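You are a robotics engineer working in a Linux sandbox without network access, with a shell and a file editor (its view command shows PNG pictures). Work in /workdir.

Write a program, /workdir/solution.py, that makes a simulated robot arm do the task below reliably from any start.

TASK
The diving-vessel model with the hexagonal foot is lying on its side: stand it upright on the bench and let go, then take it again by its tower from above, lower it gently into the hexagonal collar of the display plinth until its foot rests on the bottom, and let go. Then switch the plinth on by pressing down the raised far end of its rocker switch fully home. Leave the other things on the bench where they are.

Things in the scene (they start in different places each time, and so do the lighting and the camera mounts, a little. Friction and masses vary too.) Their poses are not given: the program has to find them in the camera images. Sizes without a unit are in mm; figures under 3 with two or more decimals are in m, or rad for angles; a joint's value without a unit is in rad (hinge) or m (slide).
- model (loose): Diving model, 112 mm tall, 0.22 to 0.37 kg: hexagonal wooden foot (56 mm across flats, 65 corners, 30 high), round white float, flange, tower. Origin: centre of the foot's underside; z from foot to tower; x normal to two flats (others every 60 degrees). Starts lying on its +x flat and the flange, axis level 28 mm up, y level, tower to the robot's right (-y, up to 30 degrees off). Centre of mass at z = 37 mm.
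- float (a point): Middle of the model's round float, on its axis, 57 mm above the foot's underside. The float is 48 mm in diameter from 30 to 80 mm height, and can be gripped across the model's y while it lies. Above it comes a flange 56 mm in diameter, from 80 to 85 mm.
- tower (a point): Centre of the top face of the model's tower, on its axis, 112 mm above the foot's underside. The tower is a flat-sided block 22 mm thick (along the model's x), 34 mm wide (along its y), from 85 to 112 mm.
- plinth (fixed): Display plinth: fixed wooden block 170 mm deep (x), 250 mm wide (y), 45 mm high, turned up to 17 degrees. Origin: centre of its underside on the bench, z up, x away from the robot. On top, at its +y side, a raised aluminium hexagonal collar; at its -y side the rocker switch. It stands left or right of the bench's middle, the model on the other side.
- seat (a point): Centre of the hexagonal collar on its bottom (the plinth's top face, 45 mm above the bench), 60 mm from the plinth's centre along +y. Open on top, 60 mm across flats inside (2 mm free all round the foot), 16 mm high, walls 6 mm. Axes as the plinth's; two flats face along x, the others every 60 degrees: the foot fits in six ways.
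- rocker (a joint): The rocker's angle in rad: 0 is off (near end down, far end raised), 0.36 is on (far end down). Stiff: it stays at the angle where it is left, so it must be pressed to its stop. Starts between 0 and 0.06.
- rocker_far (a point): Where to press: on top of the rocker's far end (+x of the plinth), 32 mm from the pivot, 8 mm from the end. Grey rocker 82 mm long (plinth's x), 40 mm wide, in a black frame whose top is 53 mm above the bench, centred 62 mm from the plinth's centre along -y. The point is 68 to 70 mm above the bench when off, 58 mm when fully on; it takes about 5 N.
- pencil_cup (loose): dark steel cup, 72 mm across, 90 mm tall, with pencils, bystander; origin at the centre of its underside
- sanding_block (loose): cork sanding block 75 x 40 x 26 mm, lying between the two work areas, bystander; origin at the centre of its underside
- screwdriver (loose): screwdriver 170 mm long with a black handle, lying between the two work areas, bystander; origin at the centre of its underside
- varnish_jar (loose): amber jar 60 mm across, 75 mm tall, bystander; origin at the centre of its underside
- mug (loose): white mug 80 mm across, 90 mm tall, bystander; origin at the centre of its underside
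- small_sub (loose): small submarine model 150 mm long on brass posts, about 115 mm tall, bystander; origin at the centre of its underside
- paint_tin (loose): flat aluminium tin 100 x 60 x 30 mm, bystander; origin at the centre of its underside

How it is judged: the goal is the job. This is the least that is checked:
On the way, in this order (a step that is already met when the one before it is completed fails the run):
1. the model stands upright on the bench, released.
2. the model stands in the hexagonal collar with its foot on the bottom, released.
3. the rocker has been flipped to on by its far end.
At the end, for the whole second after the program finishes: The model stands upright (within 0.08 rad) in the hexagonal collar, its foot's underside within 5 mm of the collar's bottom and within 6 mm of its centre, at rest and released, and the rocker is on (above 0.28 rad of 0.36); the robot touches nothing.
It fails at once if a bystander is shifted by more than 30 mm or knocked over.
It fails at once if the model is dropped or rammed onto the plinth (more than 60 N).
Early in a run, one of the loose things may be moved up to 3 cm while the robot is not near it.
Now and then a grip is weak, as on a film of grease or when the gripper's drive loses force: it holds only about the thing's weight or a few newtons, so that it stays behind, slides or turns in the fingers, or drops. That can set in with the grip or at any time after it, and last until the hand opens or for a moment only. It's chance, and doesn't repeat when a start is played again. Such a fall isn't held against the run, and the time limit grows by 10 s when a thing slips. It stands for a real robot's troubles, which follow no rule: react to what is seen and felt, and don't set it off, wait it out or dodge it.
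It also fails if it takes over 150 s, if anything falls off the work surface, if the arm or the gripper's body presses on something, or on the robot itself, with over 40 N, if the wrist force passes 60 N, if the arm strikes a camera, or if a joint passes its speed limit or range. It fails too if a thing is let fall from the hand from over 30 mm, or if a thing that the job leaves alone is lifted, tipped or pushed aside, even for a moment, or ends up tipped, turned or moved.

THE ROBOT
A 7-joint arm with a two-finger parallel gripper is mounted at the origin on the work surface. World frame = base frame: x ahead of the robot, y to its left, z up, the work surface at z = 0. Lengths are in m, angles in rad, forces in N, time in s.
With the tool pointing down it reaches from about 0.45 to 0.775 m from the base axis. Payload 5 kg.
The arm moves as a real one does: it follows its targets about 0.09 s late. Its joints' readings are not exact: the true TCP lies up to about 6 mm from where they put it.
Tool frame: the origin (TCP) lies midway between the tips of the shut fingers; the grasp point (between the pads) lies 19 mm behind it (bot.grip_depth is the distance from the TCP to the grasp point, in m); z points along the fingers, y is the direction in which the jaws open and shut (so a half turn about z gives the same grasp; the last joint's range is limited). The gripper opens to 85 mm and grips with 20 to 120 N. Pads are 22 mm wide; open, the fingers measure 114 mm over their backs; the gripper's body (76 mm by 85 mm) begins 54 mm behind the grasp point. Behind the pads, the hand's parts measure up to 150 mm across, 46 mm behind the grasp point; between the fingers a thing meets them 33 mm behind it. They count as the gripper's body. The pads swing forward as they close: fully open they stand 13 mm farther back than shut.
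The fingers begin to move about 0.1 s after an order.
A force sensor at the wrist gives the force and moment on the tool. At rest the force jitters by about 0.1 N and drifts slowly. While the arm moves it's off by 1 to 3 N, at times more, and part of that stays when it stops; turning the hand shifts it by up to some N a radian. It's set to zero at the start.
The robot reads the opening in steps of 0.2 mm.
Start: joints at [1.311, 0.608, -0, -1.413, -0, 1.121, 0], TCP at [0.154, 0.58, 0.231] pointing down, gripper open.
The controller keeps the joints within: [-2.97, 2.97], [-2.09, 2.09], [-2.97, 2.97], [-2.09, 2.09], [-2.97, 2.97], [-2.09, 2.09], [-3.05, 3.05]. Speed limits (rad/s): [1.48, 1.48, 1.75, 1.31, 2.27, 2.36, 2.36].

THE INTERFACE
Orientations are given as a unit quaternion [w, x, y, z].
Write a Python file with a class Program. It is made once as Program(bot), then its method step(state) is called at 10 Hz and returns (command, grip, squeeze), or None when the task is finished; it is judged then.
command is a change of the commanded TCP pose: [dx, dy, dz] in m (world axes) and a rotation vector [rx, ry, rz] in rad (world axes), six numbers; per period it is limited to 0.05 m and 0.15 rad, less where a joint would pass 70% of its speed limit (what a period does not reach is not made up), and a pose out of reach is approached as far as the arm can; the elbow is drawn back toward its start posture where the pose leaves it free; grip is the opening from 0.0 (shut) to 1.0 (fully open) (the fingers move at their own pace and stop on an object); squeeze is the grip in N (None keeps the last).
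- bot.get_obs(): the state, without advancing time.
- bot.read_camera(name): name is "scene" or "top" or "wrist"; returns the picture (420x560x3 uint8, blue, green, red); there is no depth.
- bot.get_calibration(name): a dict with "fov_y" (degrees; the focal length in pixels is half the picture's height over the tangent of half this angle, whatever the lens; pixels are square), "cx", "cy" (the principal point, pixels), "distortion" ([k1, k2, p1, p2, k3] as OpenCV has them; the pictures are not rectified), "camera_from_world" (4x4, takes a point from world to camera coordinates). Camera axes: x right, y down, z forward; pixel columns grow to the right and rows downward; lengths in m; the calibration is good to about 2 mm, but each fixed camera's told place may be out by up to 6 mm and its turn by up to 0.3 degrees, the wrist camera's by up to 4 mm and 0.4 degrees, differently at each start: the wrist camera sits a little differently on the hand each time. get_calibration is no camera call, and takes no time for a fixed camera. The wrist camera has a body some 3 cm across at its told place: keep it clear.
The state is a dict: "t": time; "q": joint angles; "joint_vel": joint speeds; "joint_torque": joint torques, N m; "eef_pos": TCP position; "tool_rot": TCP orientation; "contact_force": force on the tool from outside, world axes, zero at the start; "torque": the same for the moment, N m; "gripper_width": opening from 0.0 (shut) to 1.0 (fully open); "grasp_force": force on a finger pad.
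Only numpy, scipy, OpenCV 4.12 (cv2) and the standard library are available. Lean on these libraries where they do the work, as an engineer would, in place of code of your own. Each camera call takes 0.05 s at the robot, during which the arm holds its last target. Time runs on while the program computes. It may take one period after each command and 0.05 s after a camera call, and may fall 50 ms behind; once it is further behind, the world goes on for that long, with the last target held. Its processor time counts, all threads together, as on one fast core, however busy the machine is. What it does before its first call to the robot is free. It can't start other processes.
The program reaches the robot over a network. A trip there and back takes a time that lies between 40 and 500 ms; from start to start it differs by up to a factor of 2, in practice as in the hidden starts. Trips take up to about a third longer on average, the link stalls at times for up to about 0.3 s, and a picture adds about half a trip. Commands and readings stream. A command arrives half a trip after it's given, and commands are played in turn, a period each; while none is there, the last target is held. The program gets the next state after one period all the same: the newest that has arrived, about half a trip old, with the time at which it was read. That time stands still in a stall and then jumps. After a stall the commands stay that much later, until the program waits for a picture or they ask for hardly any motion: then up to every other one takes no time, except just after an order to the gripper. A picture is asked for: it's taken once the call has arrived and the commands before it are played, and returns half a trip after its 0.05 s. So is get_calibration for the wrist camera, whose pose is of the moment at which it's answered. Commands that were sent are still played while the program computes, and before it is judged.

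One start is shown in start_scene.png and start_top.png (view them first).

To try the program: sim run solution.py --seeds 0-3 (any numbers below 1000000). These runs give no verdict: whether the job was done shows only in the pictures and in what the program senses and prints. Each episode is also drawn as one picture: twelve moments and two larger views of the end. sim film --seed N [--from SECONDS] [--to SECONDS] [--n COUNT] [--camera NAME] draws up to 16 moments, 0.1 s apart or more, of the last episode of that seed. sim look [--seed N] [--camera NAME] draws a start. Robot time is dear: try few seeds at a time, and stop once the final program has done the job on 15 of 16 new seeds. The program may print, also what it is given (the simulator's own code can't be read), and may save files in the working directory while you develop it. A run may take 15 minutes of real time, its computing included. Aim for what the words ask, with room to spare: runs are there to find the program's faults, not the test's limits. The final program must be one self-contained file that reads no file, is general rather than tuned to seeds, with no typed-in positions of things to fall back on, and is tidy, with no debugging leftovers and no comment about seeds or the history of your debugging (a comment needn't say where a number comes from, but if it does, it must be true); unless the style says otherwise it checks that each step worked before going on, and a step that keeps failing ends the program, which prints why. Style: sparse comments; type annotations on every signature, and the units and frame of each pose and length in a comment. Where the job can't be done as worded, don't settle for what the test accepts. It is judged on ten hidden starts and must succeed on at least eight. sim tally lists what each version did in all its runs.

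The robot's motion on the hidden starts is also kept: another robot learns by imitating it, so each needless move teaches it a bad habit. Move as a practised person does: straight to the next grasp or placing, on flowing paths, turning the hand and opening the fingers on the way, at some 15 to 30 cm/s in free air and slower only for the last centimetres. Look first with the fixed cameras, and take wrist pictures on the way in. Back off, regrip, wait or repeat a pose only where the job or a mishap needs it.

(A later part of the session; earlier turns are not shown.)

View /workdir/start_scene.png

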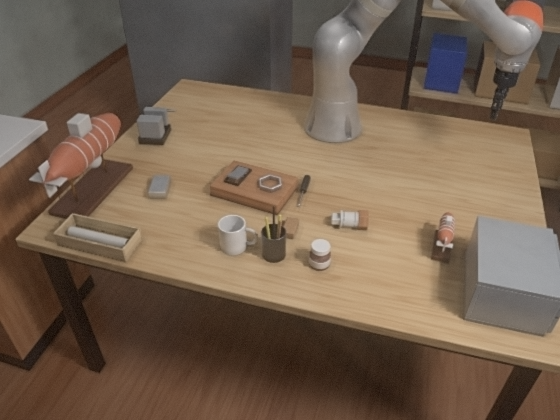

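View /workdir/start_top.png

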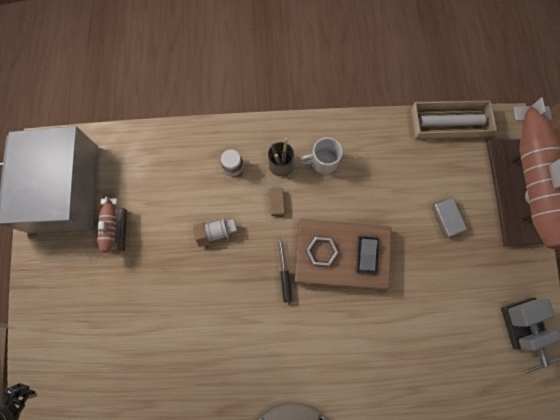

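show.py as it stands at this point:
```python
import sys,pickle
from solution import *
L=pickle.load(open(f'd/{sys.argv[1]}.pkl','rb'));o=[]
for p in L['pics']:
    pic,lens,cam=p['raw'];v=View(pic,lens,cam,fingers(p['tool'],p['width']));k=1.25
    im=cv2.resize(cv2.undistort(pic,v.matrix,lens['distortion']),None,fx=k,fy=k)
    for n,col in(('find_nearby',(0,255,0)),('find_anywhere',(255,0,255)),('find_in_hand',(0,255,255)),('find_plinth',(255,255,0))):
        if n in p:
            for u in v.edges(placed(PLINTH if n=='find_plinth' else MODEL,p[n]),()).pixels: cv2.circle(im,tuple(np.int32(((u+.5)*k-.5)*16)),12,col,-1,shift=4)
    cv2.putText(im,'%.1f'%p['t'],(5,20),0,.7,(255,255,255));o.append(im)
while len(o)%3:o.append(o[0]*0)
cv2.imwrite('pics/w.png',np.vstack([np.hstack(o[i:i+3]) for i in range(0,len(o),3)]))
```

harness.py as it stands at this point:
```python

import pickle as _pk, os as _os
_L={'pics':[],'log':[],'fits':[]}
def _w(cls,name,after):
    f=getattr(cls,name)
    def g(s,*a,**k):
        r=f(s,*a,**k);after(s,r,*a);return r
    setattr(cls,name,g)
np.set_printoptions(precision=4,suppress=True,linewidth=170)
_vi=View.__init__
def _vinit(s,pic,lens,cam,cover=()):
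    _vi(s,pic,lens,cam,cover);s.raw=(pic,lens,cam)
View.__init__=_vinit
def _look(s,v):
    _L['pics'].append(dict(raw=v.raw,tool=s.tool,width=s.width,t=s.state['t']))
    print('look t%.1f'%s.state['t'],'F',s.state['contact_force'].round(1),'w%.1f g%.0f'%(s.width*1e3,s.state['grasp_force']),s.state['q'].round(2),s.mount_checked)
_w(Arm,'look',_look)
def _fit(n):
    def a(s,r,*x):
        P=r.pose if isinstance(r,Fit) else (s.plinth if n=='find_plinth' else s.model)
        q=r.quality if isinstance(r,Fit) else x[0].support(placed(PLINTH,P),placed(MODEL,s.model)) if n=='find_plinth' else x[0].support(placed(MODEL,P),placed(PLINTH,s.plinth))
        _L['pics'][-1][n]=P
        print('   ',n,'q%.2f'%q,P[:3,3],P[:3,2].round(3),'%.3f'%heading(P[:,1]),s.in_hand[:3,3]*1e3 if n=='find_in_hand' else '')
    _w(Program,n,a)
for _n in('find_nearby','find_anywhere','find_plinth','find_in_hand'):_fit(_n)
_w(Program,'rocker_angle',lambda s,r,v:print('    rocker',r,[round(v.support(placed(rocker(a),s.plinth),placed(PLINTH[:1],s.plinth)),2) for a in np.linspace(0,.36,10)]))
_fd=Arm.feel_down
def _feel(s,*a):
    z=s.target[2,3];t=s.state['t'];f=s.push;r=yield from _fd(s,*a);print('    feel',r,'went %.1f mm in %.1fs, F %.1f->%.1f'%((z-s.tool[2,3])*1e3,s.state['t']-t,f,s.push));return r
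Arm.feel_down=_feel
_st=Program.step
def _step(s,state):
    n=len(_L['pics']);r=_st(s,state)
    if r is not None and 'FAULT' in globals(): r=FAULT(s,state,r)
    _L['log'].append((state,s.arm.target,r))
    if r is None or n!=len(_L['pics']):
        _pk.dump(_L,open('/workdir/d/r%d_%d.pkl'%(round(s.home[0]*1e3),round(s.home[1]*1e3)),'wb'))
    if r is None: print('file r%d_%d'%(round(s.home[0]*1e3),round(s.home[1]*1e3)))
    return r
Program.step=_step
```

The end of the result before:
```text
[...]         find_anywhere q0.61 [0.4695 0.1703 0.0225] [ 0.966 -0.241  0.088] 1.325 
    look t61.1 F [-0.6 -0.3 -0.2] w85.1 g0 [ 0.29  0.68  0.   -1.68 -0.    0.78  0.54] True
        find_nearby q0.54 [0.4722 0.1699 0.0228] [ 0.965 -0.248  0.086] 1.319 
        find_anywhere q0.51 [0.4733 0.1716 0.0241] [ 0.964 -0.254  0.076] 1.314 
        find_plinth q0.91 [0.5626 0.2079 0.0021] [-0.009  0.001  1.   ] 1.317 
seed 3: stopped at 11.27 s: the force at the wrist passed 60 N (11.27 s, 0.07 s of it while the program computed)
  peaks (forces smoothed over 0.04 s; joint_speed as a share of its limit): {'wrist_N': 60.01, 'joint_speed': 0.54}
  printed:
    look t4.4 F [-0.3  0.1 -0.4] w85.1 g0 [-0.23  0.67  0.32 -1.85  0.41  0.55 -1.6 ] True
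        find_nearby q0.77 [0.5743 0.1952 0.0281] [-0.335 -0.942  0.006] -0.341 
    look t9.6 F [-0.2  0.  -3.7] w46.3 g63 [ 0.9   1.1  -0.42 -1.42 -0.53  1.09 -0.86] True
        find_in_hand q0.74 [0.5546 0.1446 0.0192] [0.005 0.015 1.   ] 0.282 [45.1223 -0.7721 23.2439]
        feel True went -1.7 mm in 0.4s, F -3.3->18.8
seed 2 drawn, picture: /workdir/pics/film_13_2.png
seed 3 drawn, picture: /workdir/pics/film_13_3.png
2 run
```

```bash
cd /workdir; ls d; sed -i "s/for p in L\['pics'\]:/for p in L['pics'][int(sys.argv[2]) if len(sys.argv)>2 else 0:][:9]:/" show.py; python3 show.py $(basename d/r5*_-*.pkl .pkl); cat > lg.py <<'E'
import sys,pickle,numpy as np
np.set_printoptions(precision=4,suppress=True,linewidth=170)
L=pickle.load(open(f'd/{sys.argv[1]}.pkl','rb'))
for s,T,r in L['log']:
    if float(sys.argv[2])<=s['t']<=float(sys.argv[3]):print('%.2f'%s['t'],s['eef_pos'],T[:3,3],s['contact_force'].round(1),s['torque'].round(2),'w%.1f g%.0f'%(s['gripper_width']*85,s['grasp_force']),r and round(r[1],2))
E
python3 lg.py $(basename d/r5*_-*.pkl .pkl) 5.5 13; python3 lg.py $(basename d/r5*_-*.pkl .pkl) 27.5 37.3
```

View /workdir/pics/w.png

```text
g0.pkl
g1.pkl
g2.pkl
g3.pkl
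g4.pkl
g5.pkl
g6.pkl
g7.pkl
p153.pkl
p5415.pkl
r526_-206.pkl
r538_154.pkl
5.71 [ 0.5157 -0.2303  0.103 ] [ 0.5184 -0.2255  0.096 ] [-0.1 -0.1  0.4] [-0.43  0.18 -0.02] w85.1 g0 0.89
5.83 [ 0.5157 -0.2303  0.103 ] [ 0.5224 -0.2183  0.0856] [-0.1 -0.1  0.3] [-0.43  0.17  0.01] w85.1 g0 0.89
5.88 [ 0.5157 -0.2303  0.103 ] [ 0.5274 -0.2091  0.0719] [-0.  -0.1  0.1] [-0.41  0.17 -0.01] w85.1 g0 0.89
5.96 [ 0.5158 -0.2303  0.103 ] [ 0.5318 -0.2002  0.0574] [-0.3 -0.   0.7] [-0.43  0.16 -0.02] w85.1 g0 0.89
6.03 [ 0.516  -0.2299  0.1024] [ 0.5347 -0.1943  0.0444] [0.2 0.  0.5] [-0.42  0.18  0.01] w84.5 g0 0.89
6.21 [ 0.5195 -0.224   0.0939] [ 0.536  -0.1917  0.0341] [-0.2 -0.4  1.1] [-0.44  0.18  0.02] w75.9 g0 0.89
6.31 [ 0.5235 -0.2166  0.0831] [ 0.5364 -0.1909  0.0269] [-0.   0.1  0.4] [-0.49  0.21 -0.02] w75.9 g0 0.89
6.40 [ 0.5269 -0.2097  0.0725] [ 0.5364 -0.1909  0.0233] [-0.8 -0.9  1.2] [-0.5   0.25 -0.02] w75.9 g0 0.89
6.52 [ 0.5315 -0.2008  0.0577] [ 0.5364 -0.1909  0.022 ] [ 0.1 -0.6 -0.4] [-0.56  0.27 -0.01] w75.9 g0 0.89
6.62 [ 0.5344 -0.1947  0.044 ] [ 0.5364 -0.1909  0.0219] [-0.3 -0.8 -0.8] [-0.59  0.28  0.  ] w75.9 g0 0.89
6.72 [ 0.5357 -0.1919  0.034 ] [ 0.5364 -0.1909  0.0219] [ 0.4  0.8 -1.2] [-0.62  0.32  0.01] w75.9 g0 0.0
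6.83 [ 0.5362 -0.191   0.0271] [ 0.5364 -0.1909  0.0219] [ 0.3 -0.1 -0.3] [-0.63  0.29  0.01] w75.9 g0 0.0
6.90 [ 0.5363 -0.1909  0.0242] [ 0.5364 -0.1909  0.0219] [-0.1 -0.2 -0.6] [-0.64  0.31  0.01] w75.9 g0 0.0
6.99 [ 0.5363 -0.1909  0.0224] [ 0.5364 -0.1909  0.0219] [-0.2 -0.4  0. ] [-0.63  0.3   0.01] w75.9 g0 0.0
7.08 [ 0.5363 -0.1909  0.022 ] [ 0.5364 -0.1909  0.0219] [ 0.1 -0.2 -0.1] [-0.61  0.28 -0.02] w75.9 g0 0.0
7.17 [ 0.5364 -0.1909  0.0219] [ 0.5364 -0.1909  0.0219] [-0.1 -0.3 -0.2] [-0.6   0.28  0.01] w73.7 g0 0.0
7.32 [ 0.5364 -0.1909  0.0219] [ 0.5364 -0.1909  0.0219] [-0.6 -0.4  0. ] [-0.61  0.3  -0.01] w52.2 g0 0.0
7.42 [ 0.5365 -0.191   0.0222] [ 0.5364 -0.1909  0.0236] [-1.8 -1.5  8.1] [-0.01  0.24  0.11] w46.3 g60 0.0
7.53 [ 0.5364 -0.191   0.0222] [ 0.5364 -0.1909  0.0286] [-1.8 -1.6  8.7] [0.01 0.24 0.11] w46.3 g60 0.0
7.62 [ 0.5364 -0.191   0.0222] [ 0.5363 -0.191   0.0376] [-2.2 -1.4  8.3] [0.01 0.26 0.09] w46.3 g60 0.0
7.71 [ 0.5364 -0.191   0.0222] [ 0.5362 -0.1912  0.0473] [-2.3 -1.5  8.4] [0.01 0.24 0.12] w46.3 g60 0.0
7.81 [ 0.5364 -0.191   0.0222] [ 0.5361 -0.1917  0.0544] [-1.1 -1.   5.6] [-0.19  0.24  0.04] w46.3 g60 0.0
7.90 [ 0.5363 -0.191   0.0229] [ 0.5358 -0.1924  0.0579] [-0.6 -0.4 -3.5] [-1.07  0.53 -0.  ] w46.3 g61 0.0
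8.02 [ 0.5362 -0.1909  0.0264] [ 0.5355 -0.1932  0.0593] [ 0.1 -0.6 -4.4] [-1.1   0.53 -0.  ] w46.3 g61 0.0
8.11 [ 0.5362 -0.191   0.0329] [ 0.5352 -0.1939  0.0601] [ 0.8 -0.4 -3.2] [-1.1   0.52 -0.01] w46.3 g61 0.0
8.19 [ 0.5361 -0.1913  0.0404] [ 0.5349 -0.1946  0.0609] [ 0.5 -0.8 -4. ] [-1.07  0.53  0.01] w46.3 g61 0.0
8.26 [ 0.536  -0.1916  0.0463] [ 0.5346 -0.1953  0.0616] [-0.5 -1.  -4.2] [-1.04  0.51 -0.01] w46.3 g61 0.0
8.37 [ 0.5356 -0.192   0.0535] [ 0.5344 -0.196   0.0623] [-0.7 -1.  -3. ] [-0.95  0.44 -0.01] w46.3 g61 0.0
8.53 [ 0.5351 -0.1929  0.058 ] [ 0.5341 -0.1966  0.063 ] [ 0.5 -0.8 -2.9] [-0.73  0.31 -0.02] w46.3 g61 0.0
8.61 [ 0.5349 -0.1934  0.059 ] [ 0.5339 -0.1973  0.0637] [ 0.1 -0.6 -4. ] [-0.63  0.3  -0.  ] w46.3 g61 0.0
8.72 [ 0.5346 -0.1942  0.06  ] [ 0.5336 -0.198   0.0644] [ 1.2 -0.4 -4. ] [-0.47  0.18 -0.01] w46.3 g61 0.0
8.82 [ 0.5343 -0.1949  0.0608] [ 0.5333 -0.1986  0.0651] [ 0.1 -0.6 -3. ] [-0.34  0.12  0.  ] w46.3 g61 0.0
8.93 [ 0.5342 -0.1954  0.0615] [ 0.533  -0.1994  0.0659] [ 1.2  2.9 -3.5] [-0.06  0.02  0.  ] w46.3 g61 0.0
9.00 [ 0.534  -0.1959  0.062 ] [ 0.5327 -0.2002  0.0667] [-0.9 -1.2 -3.5] [-0.15  0.05  0.  ] w46.3 g61 0.0
9.11 [ 0.5336 -0.1967  0.0626] [ 0.5324 -0.201   0.0676] [-0.4 -0.5 -3.5] [ 0.02  0.01 -0.01] w46.3 g61 0.0
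9.19 [ 0.5334 -0.1972  0.0631] [ 0.532  -0.2019  0.0685] [ 0.5 -0.2 -3.7] [ 0.14 -0.07  0.  ] w46.3 g61 0.0
9.29 [ 0.5331 -0.1979  0.0638] [ 0.5317 -0.2027  0.0694] [ 0.3 -0.5 -3.3] [ 0.27 -0.12 -0.  ] w46.3 g61 0.0
9.40 [ 0.5328 -0.1986  0.0645] [ 0.5314 -0.2034  0.0701] [ 0.1 -0.1 -3. ] [ 0.42 -0.17  0.  ] w46.3 g61 0.0
9.52 [ 0.5324 -0.1996  0.0654] [ 0.5312 -0.2037  0.0705] [-0.3 -1.  -3.7] [ 0.59 -0.21 -0.02] w46.3 g61 0.0
9.61 [ 0.5321 -0.2003  0.0662] [ 0.5312 -0.2039  0.0707] [ 0.2 -0.7 -3.4] [ 0.74 -0.28 -0.01] w46.3 g61 0.0
9.62 [ 0.5321 -0.2004  0.0662] [ 0.5312 -0.2039  0.0707] [-0.2 -0.5 -3.7] [ 0.75 -0.28  0.01] w46.3 g61 0.0
9.81 [ 0.5315 -0.202   0.068 ] [ 0.5312 -0.2038  0.0699] [ 0.2 -0.2 -4.1] [ 1.07 -0.36 -0.01] w46.3 g61 0.0
10.53 [ 0.5312 -0.2038  0.0706] [ 0.5312 -0.2038  0.0679] [ 0.  -0.3 -4. ] [ 1.36 -0.46 -0.01] w46.3 g61 0.0
10.62 [ 0.5312 -0.2038  0.0706] [ 0.5311 -0.2039  0.0642] [ 0.2 -0.2 -3.5] [ 1.36 -0.45 -0.  ] w46.3 g61 0.0
10.71 [ 0.5312 -0.2038  0.0706] [ 0.5311 -0.2039  0.0601] [ 0.3 -0.3 -3.8] [ 1.35 -0.45  0.01] w46.3 g61 0.0
10.83 [ 0.5311 -0.2039  0.0704] [ 0.5311 -0.2039  0.057 ] [-0.1 -0.5 -3.4] [ 1.37 -0.45 -0.02] w46.3 g61 0.0
10.93 [ 0.5312 -0.2039  0.0697] [ 0.5311 -0.2039  0.0555] [ 0.2 -0.8 -3. ] [ 1.33 -0.43 -0.02] w46.3 g61 0.0
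11.03 [ 0.5312 -0.2039  0.0677] [ 0.5311 -0.2039  0.0552] [-0.  -0.5 -2.4] [ 1.33 -0.43 -0.02] w46.3 g61 0.0
11.13 [ 0.5312 -0.2039  0.0639] [ 0.5311 -0.2039  0.0549] [-0.   0.1 -3.2] [ 1.35 -0.45 -0.02] w46.3 g61 0.0
11.22 [ 0.5311 -0.2039  0.0603] [ 0.5311 -0.2039  0.0546] [ 0.2 -0.3 -3.2] [ 1.4  -0.44 -0.02] w46.3 g61 0.0
11.32 [ 0.5311 -0.2039  0.0573] [ 0.5311 -0.2039  0.0543] [-0.3 -0.5 -3.9] [ 1.41 -0.48 -0.  ] w46.3 g61 0.0
11.43 [ 0.5311 -0.2039  0.0557] [ 0.5311 -0.2039  0.054 ] [-0.1  0.4 -3.4] [ 1.4  -0.46  0.  ] w46.3 g61 0.0
11.53 [ 0.5311 -0.2039  0.0552] [ 0.5311 -0.2039  0.0539] [ 0.  -0.3 -3.5] [ 1.4  -0.46 -0.01] w46.3 g61 0.0
11.62 [ 0.5311 -0.2039  0.0549] [ 0.5311 -0.2039  0.0536] [ 0.4 -0.  -3.6] [ 1.38 -0.45 -0.01] w46.3 g61 0.0
11.68 [ 0.5311 -0.2039  0.0548] [ 0.5311 -0.2039  0.0535] [-0.4 -0.5 -3.4] [ 1.39 -0.46 -0.01] w46.3 g61 0.0
11.77 [ 0.5311 -0.2039  0.0546] [ 0.5311 -0.2039  0.0533] [-0.1 -0.3 -2.4] [ 1.23 -0.39 -0.04] w46.3 g61 0.0
11.93 [ 0.5311 -0.2041  0.0544] [ 0.5311 -0.2039  0.0544] [-0.6 -1.2  3. ] [ 0.41 -0.13 -0.09] w46.1 g61 0.0
11.99 [ 0.531  -0.2041  0.0544] [ 0.5311 -0.2039  0.0544] [-1.  -1.   4.8] [ 0.16 -0.01 -0.11] w46.1 g61 0.92
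12.12 [ 0.531  -0.2042  0.0543] [ 0.5311 -0.2039  0.0544] [-1.4 -1.1  8.6] [-0.43  0.23 -0.2 ] w46.1 g61 0.92
12.23 [ 0.531  -0.2043  0.0542] [ 0.5311 -0.2039  0.0544] [-1.6 -0.9 11.5] [-0.79  0.36 -0.26] w46.1 g61 0.92
12.33 [ 0.531  -0.2044  0.0542] [ 0.5311 -0.2039  0.0544] [-1.9 -0.6 12.9] [-1.05  0.47 -0.28] w46.1 g61 0.92
12.43 [ 0.531  -0.2042  0.0544] [ 0.5312 -0.2038  0.0554] [-0.6 -0.1  2.2] [ 0.56 -0.13 -0.11] w46.1 g61 0.92
12.53 [ 0.5311 -0.204   0.0545] [ 0.5312 -0.2036  0.0584] [-0.1 -0.3 -1. ] [ 1.03 -0.33 -0.01] w48.6 g1 0.92
12.56 [ 0.5311 -0.204   0.0546] [ 0.5314 -0.203   0.0646] [ 0.  -0.   0.1] [ 0.84 -0.27 -0.01] w53.3 g0 0.92
12.66 [ 0.5311 -0.204   0.0546] [ 0.5316 -0.2023  0.0729] [ 0.1 -0.3  0. ] [ 0.85 -0.27 -0.  ] w67.5 g0 0.92
12.80 [ 0.5311 -0.204   0.0546] [ 0.5319 -0.2014  0.0824] [ 0.3 -0.1 -0.2] [ 0.84 -0.28 -0.  ] w77.9 g0 0.92
12.90 [ 0.5311 -0.2039  0.0548] [ 0.5321 -0.2005  0.0919] [ 0.   0.1 -0.5] [ 0.86 -0.26 -0.01] w77.9 g0 0.92
27.51 [0.578  0.1824 0.1655] [0.5762 0.1398 0.0845] [-0.5 -0.3  1. ] [-0.04 -0.02 -0.01] w0.0 g0 0.0
27.61 [0.5774 0.1642 0.1497] [0.5762 0.1398 0.0793] [-0.8 -1.8 -0.4] [-0.04 -0.01 -0.01] w0.0 g0 0.0
27.70 [0.5769 0.152  0.1332] [0.5762 0.1398 0.0756] [-0.4 -1.3  0.1] [-0.04 -0.   -0.01] w0.0 g0 0.0
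27.80 [0.5765 0.1441 0.1161] [0.5762 0.1398 0.0724] [ 0.4 -1.7 -0.5] [-0.05 -0.01  0.  ] w0.0 g0 0.0
27.85 [0.5763 0.1419 0.1085] [0.5762 0.1398 0.0699] [-1.  -1.7 -1.1] [-0.04  0.   -0.01] w0.0 g0 0.0
27.94 [0.5763 0.1402 0.0968] [0.5762 0.1398 0.0684] [-0.5  0.1 -1.4] [-0.01 -0.01  0.  ] w0.0 g0 0.0
28.02 [0.5761 0.1398 0.0894] [0.5762 0.1398 0.0678] [ 0.1 -0.2 -0.5] [-0.02  0.   -0.  ] w0.0 g0 0.0
28.19 [0.5761 0.1398 0.0789] [0.5762 0.1398 0.0676] [-0.3 -0.4 -0.1] [-0.01  0.   -0.  ] w0.0 g0 0.0
28.26 [0.5762 0.1398 0.0764] [0.5762 0.1398 0.0673] [-0.1 -0.5 -0.1] [ 0.01 -0.01 -0.01] w0.0 g0 0.0
28.36 [0.5763 0.1398 0.0731] [0.5762 0.1398 0.067 ] [ 1.  -1.1  6. ] [-0.2  -0.33 -0.  ] w0.0 g3 0.0
28.51 [0.5765 0.1398 0.0697] [0.5762 0.1398 0.0666] [ 1.8 -1.2  4.8] [-0.14 -0.44 -0.02] w-0.0 g2 0.0
28.61 [0.5765 0.1398 0.0685] [0.5762 0.1398 0.0663] [ 1.8 -0.7  4.6] [-0.13 -0.45 -0.  ] w-0.0 g2 0.0
28.69 [0.5765 0.1398 0.068 ] [0.5762 0.1398 0.0661] [ 2.  -1.   4.6] [-0.13 -0.44  0.02] w-0.0 g2 0.0
28.76 [0.5765 0.1398 0.0679] [0.5762 0.1398 0.0661] [ 1.9 -0.7  4.7] [-0.13 -0.43  0.01] w-0.0 g2 0.0
28.90 [0.5766 0.1398 0.0675] [0.5762 0.1398 0.066 ] [ 2.  -1.1  5.1] [-0.17 -0.51 -0.01] w-0.0 g2 0.0
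28.96 [0.5766 0.1398 0.0673] [0.5762 0.1398 0.0658] [ 2. -1.  5.] [-0.16 -0.47 -0.01] w-0.0 g2 0.0
29.06 [0.5766 0.1398 0.0669] [0.5762 0.1398 0.0654] [ 1.9 -1.   4.7] [-0.16 -0.49  0.  ] w-0.0 g2 0.0
29.18 [0.5766 0.1398 0.0666] [0.5762 0.1398 0.0651] [ 2.1 -1.2  4.8] [-0.15 -0.53  0.  ] w-0.0 g2 0.0
29.29 [0.5766 0.1398 0.0664] [0.5762 0.1398 0.0649] [ 2.  -1.2  4.7] [-0.16 -0.52  0.01] w-0.0 g2 0.0
29.42 [0.5766 0.1398 0.0663] [0.5762 0.1398 0.0648] [ 2.  -1.3  4.7] [-0.14 -0.55  0.  ] w-0.0 g2 0.0
29.46 [0.5766 0.1398 0.0662] [0.5762 0.1398 0.0647] [ 2.  -1.2  4.7] [-0.15 -0.54  0.  ] w-0.0 g2 0.0
29.56 [0.5766 0.1398 0.066 ] [0.5762 0.1398 0.0645] [ 2.1 -1.2  5.3] [-0.16 -0.56 -0.  ] w-0.0 g2 0.0
29.71 [0.5766 0.1398 0.0656] [0.5762 0.1398 0.0642] [ 2.  -1.3  4.9] [-0.18 -0.58  0.  ] w-0.0 g2 0.0
29.81 [0.5766 0.1398 0.0653] [0.5762 0.1398 0.0639] [ 2.2 -1.2  4.7] [-0.17 -0.6  -0.01] w-0.0 g2 0.0
29.89 [0.5766 0.1398 0.0651] [0.5762 0.1398 0.0636] [ 1.8 -1.3  4.6] [-0.15 -0.57  0.01] w-0.0 g2 0.0
30.01 [0.5766 0.1398 0.065 ] [0.5762 0.1398 0.0635] [ 2.  -1.   4.6] [-0.17 -0.59 -0.02] w-0.0 g2 0.0
30.08 [0.5766 0.1398 0.0649] [0.5762 0.1398 0.0634] [ 1.7 -1.2  4.6] [-0.17 -0.57 -0.01] w-0.0 g2 0.0
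30.20 [0.5766 0.1398 0.0647] [0.5762 0.1398 0.0632] [ 2.2 -1.2  4.7] [-0.16 -0.59 -0.02] w-0.0 g2 0.0
30.30 [0.5766 0.1398 0.0644] [0.5762 0.1398 0.0629] [ 2.5 -0.9  4.8] [-0.19 -0.6  -0.02] w-0.0 g2 0.0
30.38 [0.5766 0.1398 0.0641] [0.5762 0.1398 0.0626] [ 2.5 -1.1  4.7] [-0.19 -0.64 -0.01] w-0.0 g2 0.0
30.51 [0.5767 0.1398 0.0639] [0.5762 0.1398 0.0624] [ 1.9 -1.3  6. ] [-0.18 -0.54 -0.  ] w-0.0 g3 0.0
30.60 [0.5767 0.1398 0.0638] [0.5762 0.1398 0.0623] [ 2.1 -1.1  6.4] [-0.19 -0.51 -0.  ] w-0.0 g3 0.0
30.63 [0.5767 0.1398 0.0638] [0.5762 0.1398 0.0623] [ 1.5 -1.2  6.5] [-0.19 -0.49 -0.01] w-0.0 g3 0.0
30.63 [0.5767 0.1398 0.0638] [0.5762 0.1398 0.0623] [ 1.5 -1.2  6.5] [-0.19 -0.49 -0.01] w-0.0 g3 0.0
30.92 [0.5766 0.1398 0.0631] [0.5762 0.1398 0.0619] [ 1.9 -1.4  7. ] [-0.17 -0.43  0.01] w-0.0 g4 0.0
30.98 [0.5766 0.1397 0.063 ] [0.5762 0.1398 0.0616] [ 1.7 -1.7  7.2] [-0.2  -0.45 -0.01] w-0.0 g4 0.0
31.10 [0.5767 0.1397 0.0628] [0.5762 0.1398 0.0613] [ 1.9 -1.9  7.3] [-0.31 -0.45  0.  ] w-0.0 g4 0.0
31.22 [0.5766 0.1398 0.0626] [0.5762 0.1398 0.0611] [ 1.5 -1.3  6.9] [-0.16 -0.4   0.01] w-0.0 g4 0.0
31.30 [0.5766 0.1398 0.0625] [0.5762 0.1398 0.061 ] [ 1.7 -1.6  7.2] [-0.17 -0.38 -0.01] w-0.0 g4 0.0
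31.37 [0.5766 0.1398 0.0624] [0.5762 0.1398 0.0609] [ 1.7 -1.1  7.4] [-0.16 -0.37  0.  ] w-0.0 g4 0.0
31.48 [0.5767 0.1398 0.0621] [0.5762 0.1398 0.062 ] [ 0.4 -1.5 13.3] [-0.28 -0.07  0.01] w-0.0 g7 0.0
31.55 [0.5767 0.1398 0.062 ] [0.5762 0.1398 0.0653] [-0.7 -1.8 16.8] [-0.34  0.17 -0.01] w-0.0 g9 0.0
31.65 [0.5767 0.1397 0.0619] [0.5762 0.1398 0.072 ] [-1.3 -2.5 21.5] [-0.44  0.43  0.01] w0.0 g11 0.0
31.80 [0.5767 0.1398 0.0618] [0.5754 0.14   0.0819] [-2.4 -2.6 24.5] [-0.47  0.65  0.02] w0.0 g12 0.0
31.88 [0.5767 0.1398 0.0617] [0.573  0.1407 0.0948] [-3.  -2.6 25.4] [-0.51  0.72 -0.  ] w0.0 g13 0.0
31.99 [0.5766 0.1397 0.0623] [0.5683 0.142  0.1107] [ 1.8 -1.7  3.7] [-0.3 -0.4  0. ] w-0.0 g2 0.0
32.12 [0.5761 0.1398 0.0658] [0.5621 0.1437 0.1284] [-0.8 -0.5 -1.4] [-0.   -0.    0.02] w0.0 g0 0.0
32.20 [0.576  0.1398 0.071 ] [0.5556 0.1453 0.1457] [-0.4  0.1 -1.2] [-0.01 -0.   -0.01] w0.0 g0 0.0
32.29 [0.5754 0.14   0.0794] [0.5504 0.1466 0.1597] [ 0.6 -0.6 -1. ] [-0.   -0.01  0.01] w0.0 g0 0.0
32.39 [0.5734 0.1405 0.0915] [0.5473 0.1474 0.1681] [-0.1  0.3 -1.1] [-0.01 -0.02 -0.01] w0.0 g0 0.0
32.48 [0.5703 0.1414 0.1037] [0.5459 0.1477 0.1717] [-1.2 -0.1  2.7] [ 0.01  0.07 -0.01] w0.0 g0 0.0
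32.59 [0.5667 0.1423 0.1149] [0.5456 0.1478 0.1725] [ 0.  -1.1 -2.4] [ 0.01 -0.04  0.01] w0.0 g0 0.0
32.67 [0.5626 0.1435 0.1267] [0.5479 0.1472 0.1718] [-0.6 -0.3 -0.4] [ 0.   -0.01 -0.  ] w0.0 g0 0.0
33.49 [0.5456 0.1478 0.1725] [0.5532 0.1459 0.1676] [-0.5 -0.4 -0.3] [ 0.01 -0.01 -0.02] w0.0 g0 0.0
33.56 [0.5456 0.1478 0.1725] [0.562  0.1437 0.1572] [-0.2 -0.4 -0.3] [-0.   -0.02 -0.01] w0.0 g0 0.0
33.66 [0.5456 0.1478 0.1725] [0.5698 0.1417 0.1403] [-0.2 -0.4 -0.1] [ 0.01  0.01 -0.01] w0.0 g0 0.0
33.81 [0.5461 0.1476 0.1723] [0.575  0.1403 0.1213] [-0.7 -0.1 -0.3] [ 0.02  0.02 -0.02] w0.0 g0 0.0
33.91 [0.5488 0.1471 0.1711] [0.5767 0.1399 0.1042] [-1.3 -0.6  0.6] [ 0.    0.04 -0.02] w0.0 g0 0.0
34.01 [0.5544 0.1458 0.1661] [0.5772 0.1397 0.0915] [-1.  -0.2  1.6] [0.02 0.04 0.01] w0.0 g0 0.0
34.12 [0.564  0.1434 0.1529] [0.5772 0.1397 0.0832] [-0.1  0.   1.8] [ 0.01 -0.02  0.  ] w0.0 g0 0.0
34.23 [0.571  0.1415 0.1358] [0.5772 0.1397 0.0777] [ 0.8 -0.1  0.2] [ 0.01 -0.01 -0.01] w0.0 g0 0.0
34.31 [0.574  0.1404 0.1237] [0.5772 0.1397 0.0738] [-0.  -0.6 -2. ] [-0.01  0.03  0.  ] w0.0 g0 0.0
34.41 [0.5761 0.1401 0.1125] [0.5772 0.1397 0.0706] [-0.4  0.3  1.1] [ 0.02 -0.02  0.01] w0.0 g0 0.0
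34.47 [0.5767 0.1399 0.1039] [0.5772 0.1397 0.0679] [-0.  -0.3 -1. ] [-0.   -0.01  0.  ] w0.0 g0 0.0
34.58 [0.5771 0.1397 0.09  ] [0.5772 0.1397 0.0663] [-0.7  0.2 -0.6] [-0.    0.01 -0.02] w0.0 g0 0.0
34.69 [0.5771 0.1397 0.0816] [0.5772 0.1397 0.0656] [-0.1 -0.1 -1.1] [-0.   -0.01  0.02] w0.0 g0 0.0
34.80 [0.5772 0.1397 0.0762] [0.5772 0.1397 0.0654] [ 0.1 -0.7  0.1] [-0.01 -0.   -0.  ] w0.0 g0 0.0
34.90 [0.5772 0.1397 0.0726] [0.5772 0.1397 0.0651] [-0.7 -0.5 -0.4] [ 0.   -0.02 -0.01] w0.0 g0 0.0
35.01 [0.5772 0.1397 0.0693] [0.5772 0.1397 0.0647] [-0.7 -0.  -0.4] [ 0.   -0.01 -0.02] w0.0 g0 0.0
35.12 [0.5772 0.1397 0.0669] [0.5772 0.1397 0.0644] [-0.4 -0.1 -0.9] [-0.01  0.02 -0.  ] w0.0 g0 0.0
35.17 [0.5772 0.1397 0.0662] [0.5772 0.1397 0.0641] [-0.5  0.  -0.6] [ 0.01 -0.    0.01] w0.0 g0 0.0
35.28 [0.5772 0.1397 0.0655] [0.5772 0.1397 0.0639] [ 0.1 -0.4  0.1] [-0.01  0.03 -0.01] w0.0 g0 0.0
35.38 [0.5772 0.1397 0.0653] [0.5772 0.1397 0.0638] [ 0.1 -0.6  0.2] [ 0.02  0.02 -0.  ] w0.0 g0 0.0
35.50 [0.5772 0.1397 0.0649] [0.5772 0.1397 0.0635] [ 0.  -0.1 -0.1] [0.   0.01 0.02] w0.0 g0 0.0
35.61 [0.5772 0.1397 0.0646] [0.5772 0.1397 0.0631] [-0.1 -0.6  0. ] [-0.    0.    0.02] w0.0 g0 0.0
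35.72 [0.5772 0.1397 0.0642] [0.5772 0.1397 0.0628] [ 0.1 -0.5 -0.3] [0.   0.01 0.02] w0.0 g0 0.0
35.81 [0.5772 0.1397 0.064 ] [0.5772 0.1397 0.0625] [ 0.1 -0.3 -0. ] [0.01 0.01 0.  ] w0.0 g0 0.0
35.92 [0.5772 0.1397 0.0638] [0.5772 0.1397 0.0623] [ 0.1 -0.1 -0.1] [ 0.01  0.01 -0.01] w0.0 g0 0.0
36.02 [0.5772 0.1397 0.0636] [0.5772 0.1397 0.0621] [0.1 0.  0. ] [-0.01 -0.01  0.  ] w0.0 g0 0.0
36.12 [0.5772 0.1397 0.0633] [0.5772 0.1397 0.0618] [-0.2  0.1  0.2] [-0.    0.02  0.01] w0.0 g0 0.0
36.18 [0.5772 0.1397 0.063 ] [0.5772 0.1397 0.0615] [-0.3  0.1 -0.2] [ 0.03 -0.01 -0.02] w0.0 g0 0.0
36.33 [0.5772 0.1397 0.0626] [0.5772 0.1397 0.0612] [-0.5  0.1 -0.1] [ 0.01  0.03 -0.01] w0.0 g0 0.0
36.41 [0.5772 0.1397 0.0624] [0.5772 0.1397 0.0609] [-0.7 -0.2  1.6] [-0.01  0.08  0.  ] w0.0 g1 0.0
36.51 [0.5772 0.1397 0.0623] [0.5772 0.1397 0.0608] [-1.8 -0.4  5.3] [-0.04  0.3  -0.02] w0.0 g3 0.0
36.62 [0.5773 0.1398 0.0621] [0.5772 0.1397 0.0619] [-3.5 -0.9 12.4] [-0.08  0.71 -0.01] w0.0 g6 0.0
36.70 [0.5773 0.1398 0.0621] [0.5772 0.1397 0.0652] [-4.2 -1.1 15.3] [-0.12  0.9  -0.01] w0.0 g7 0.0
36.83 [0.5773 0.1398 0.0619] [0.577  0.1398 0.0721] [-5.9 -1.1 21. ] [-0.19  1.28  0.  ] w0.0 g10 0.0
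36.92 [0.5773 0.1398 0.0617] [0.5773 0.1398 0.0617] [-7.2 -1.6 26.6] [-0.24  1.65  0.01] w0.0 g13 0.0
37.02 [0.5773 0.1398 0.0616] [0.5773 0.1398 0.0648] [-8.1 -1.7 29.8] [-0.27  1.85  0.02] w0.0 g15 1.0
37.12 [0.5773 0.1398 0.0619] [0.5773 0.1398 0.0742] [-5.4 -0.9 17.2] [-0.19  1.26  0.01] w0.0 g8 1.0
37.16 [0.5772 0.1398 0.0622] [0.5773 0.1398 0.0928] [-2.7 -1.1  7.4] [-0.12  0.63  0.  ] w0.0 g4 1.0
37.26 [0.5772 0.1397 0.0646] [0.5773 0.1398 0.1177] [ 0.2  0.2 -1.3] [-0.    0.   -0.01] w0.0 g0 1.0
```

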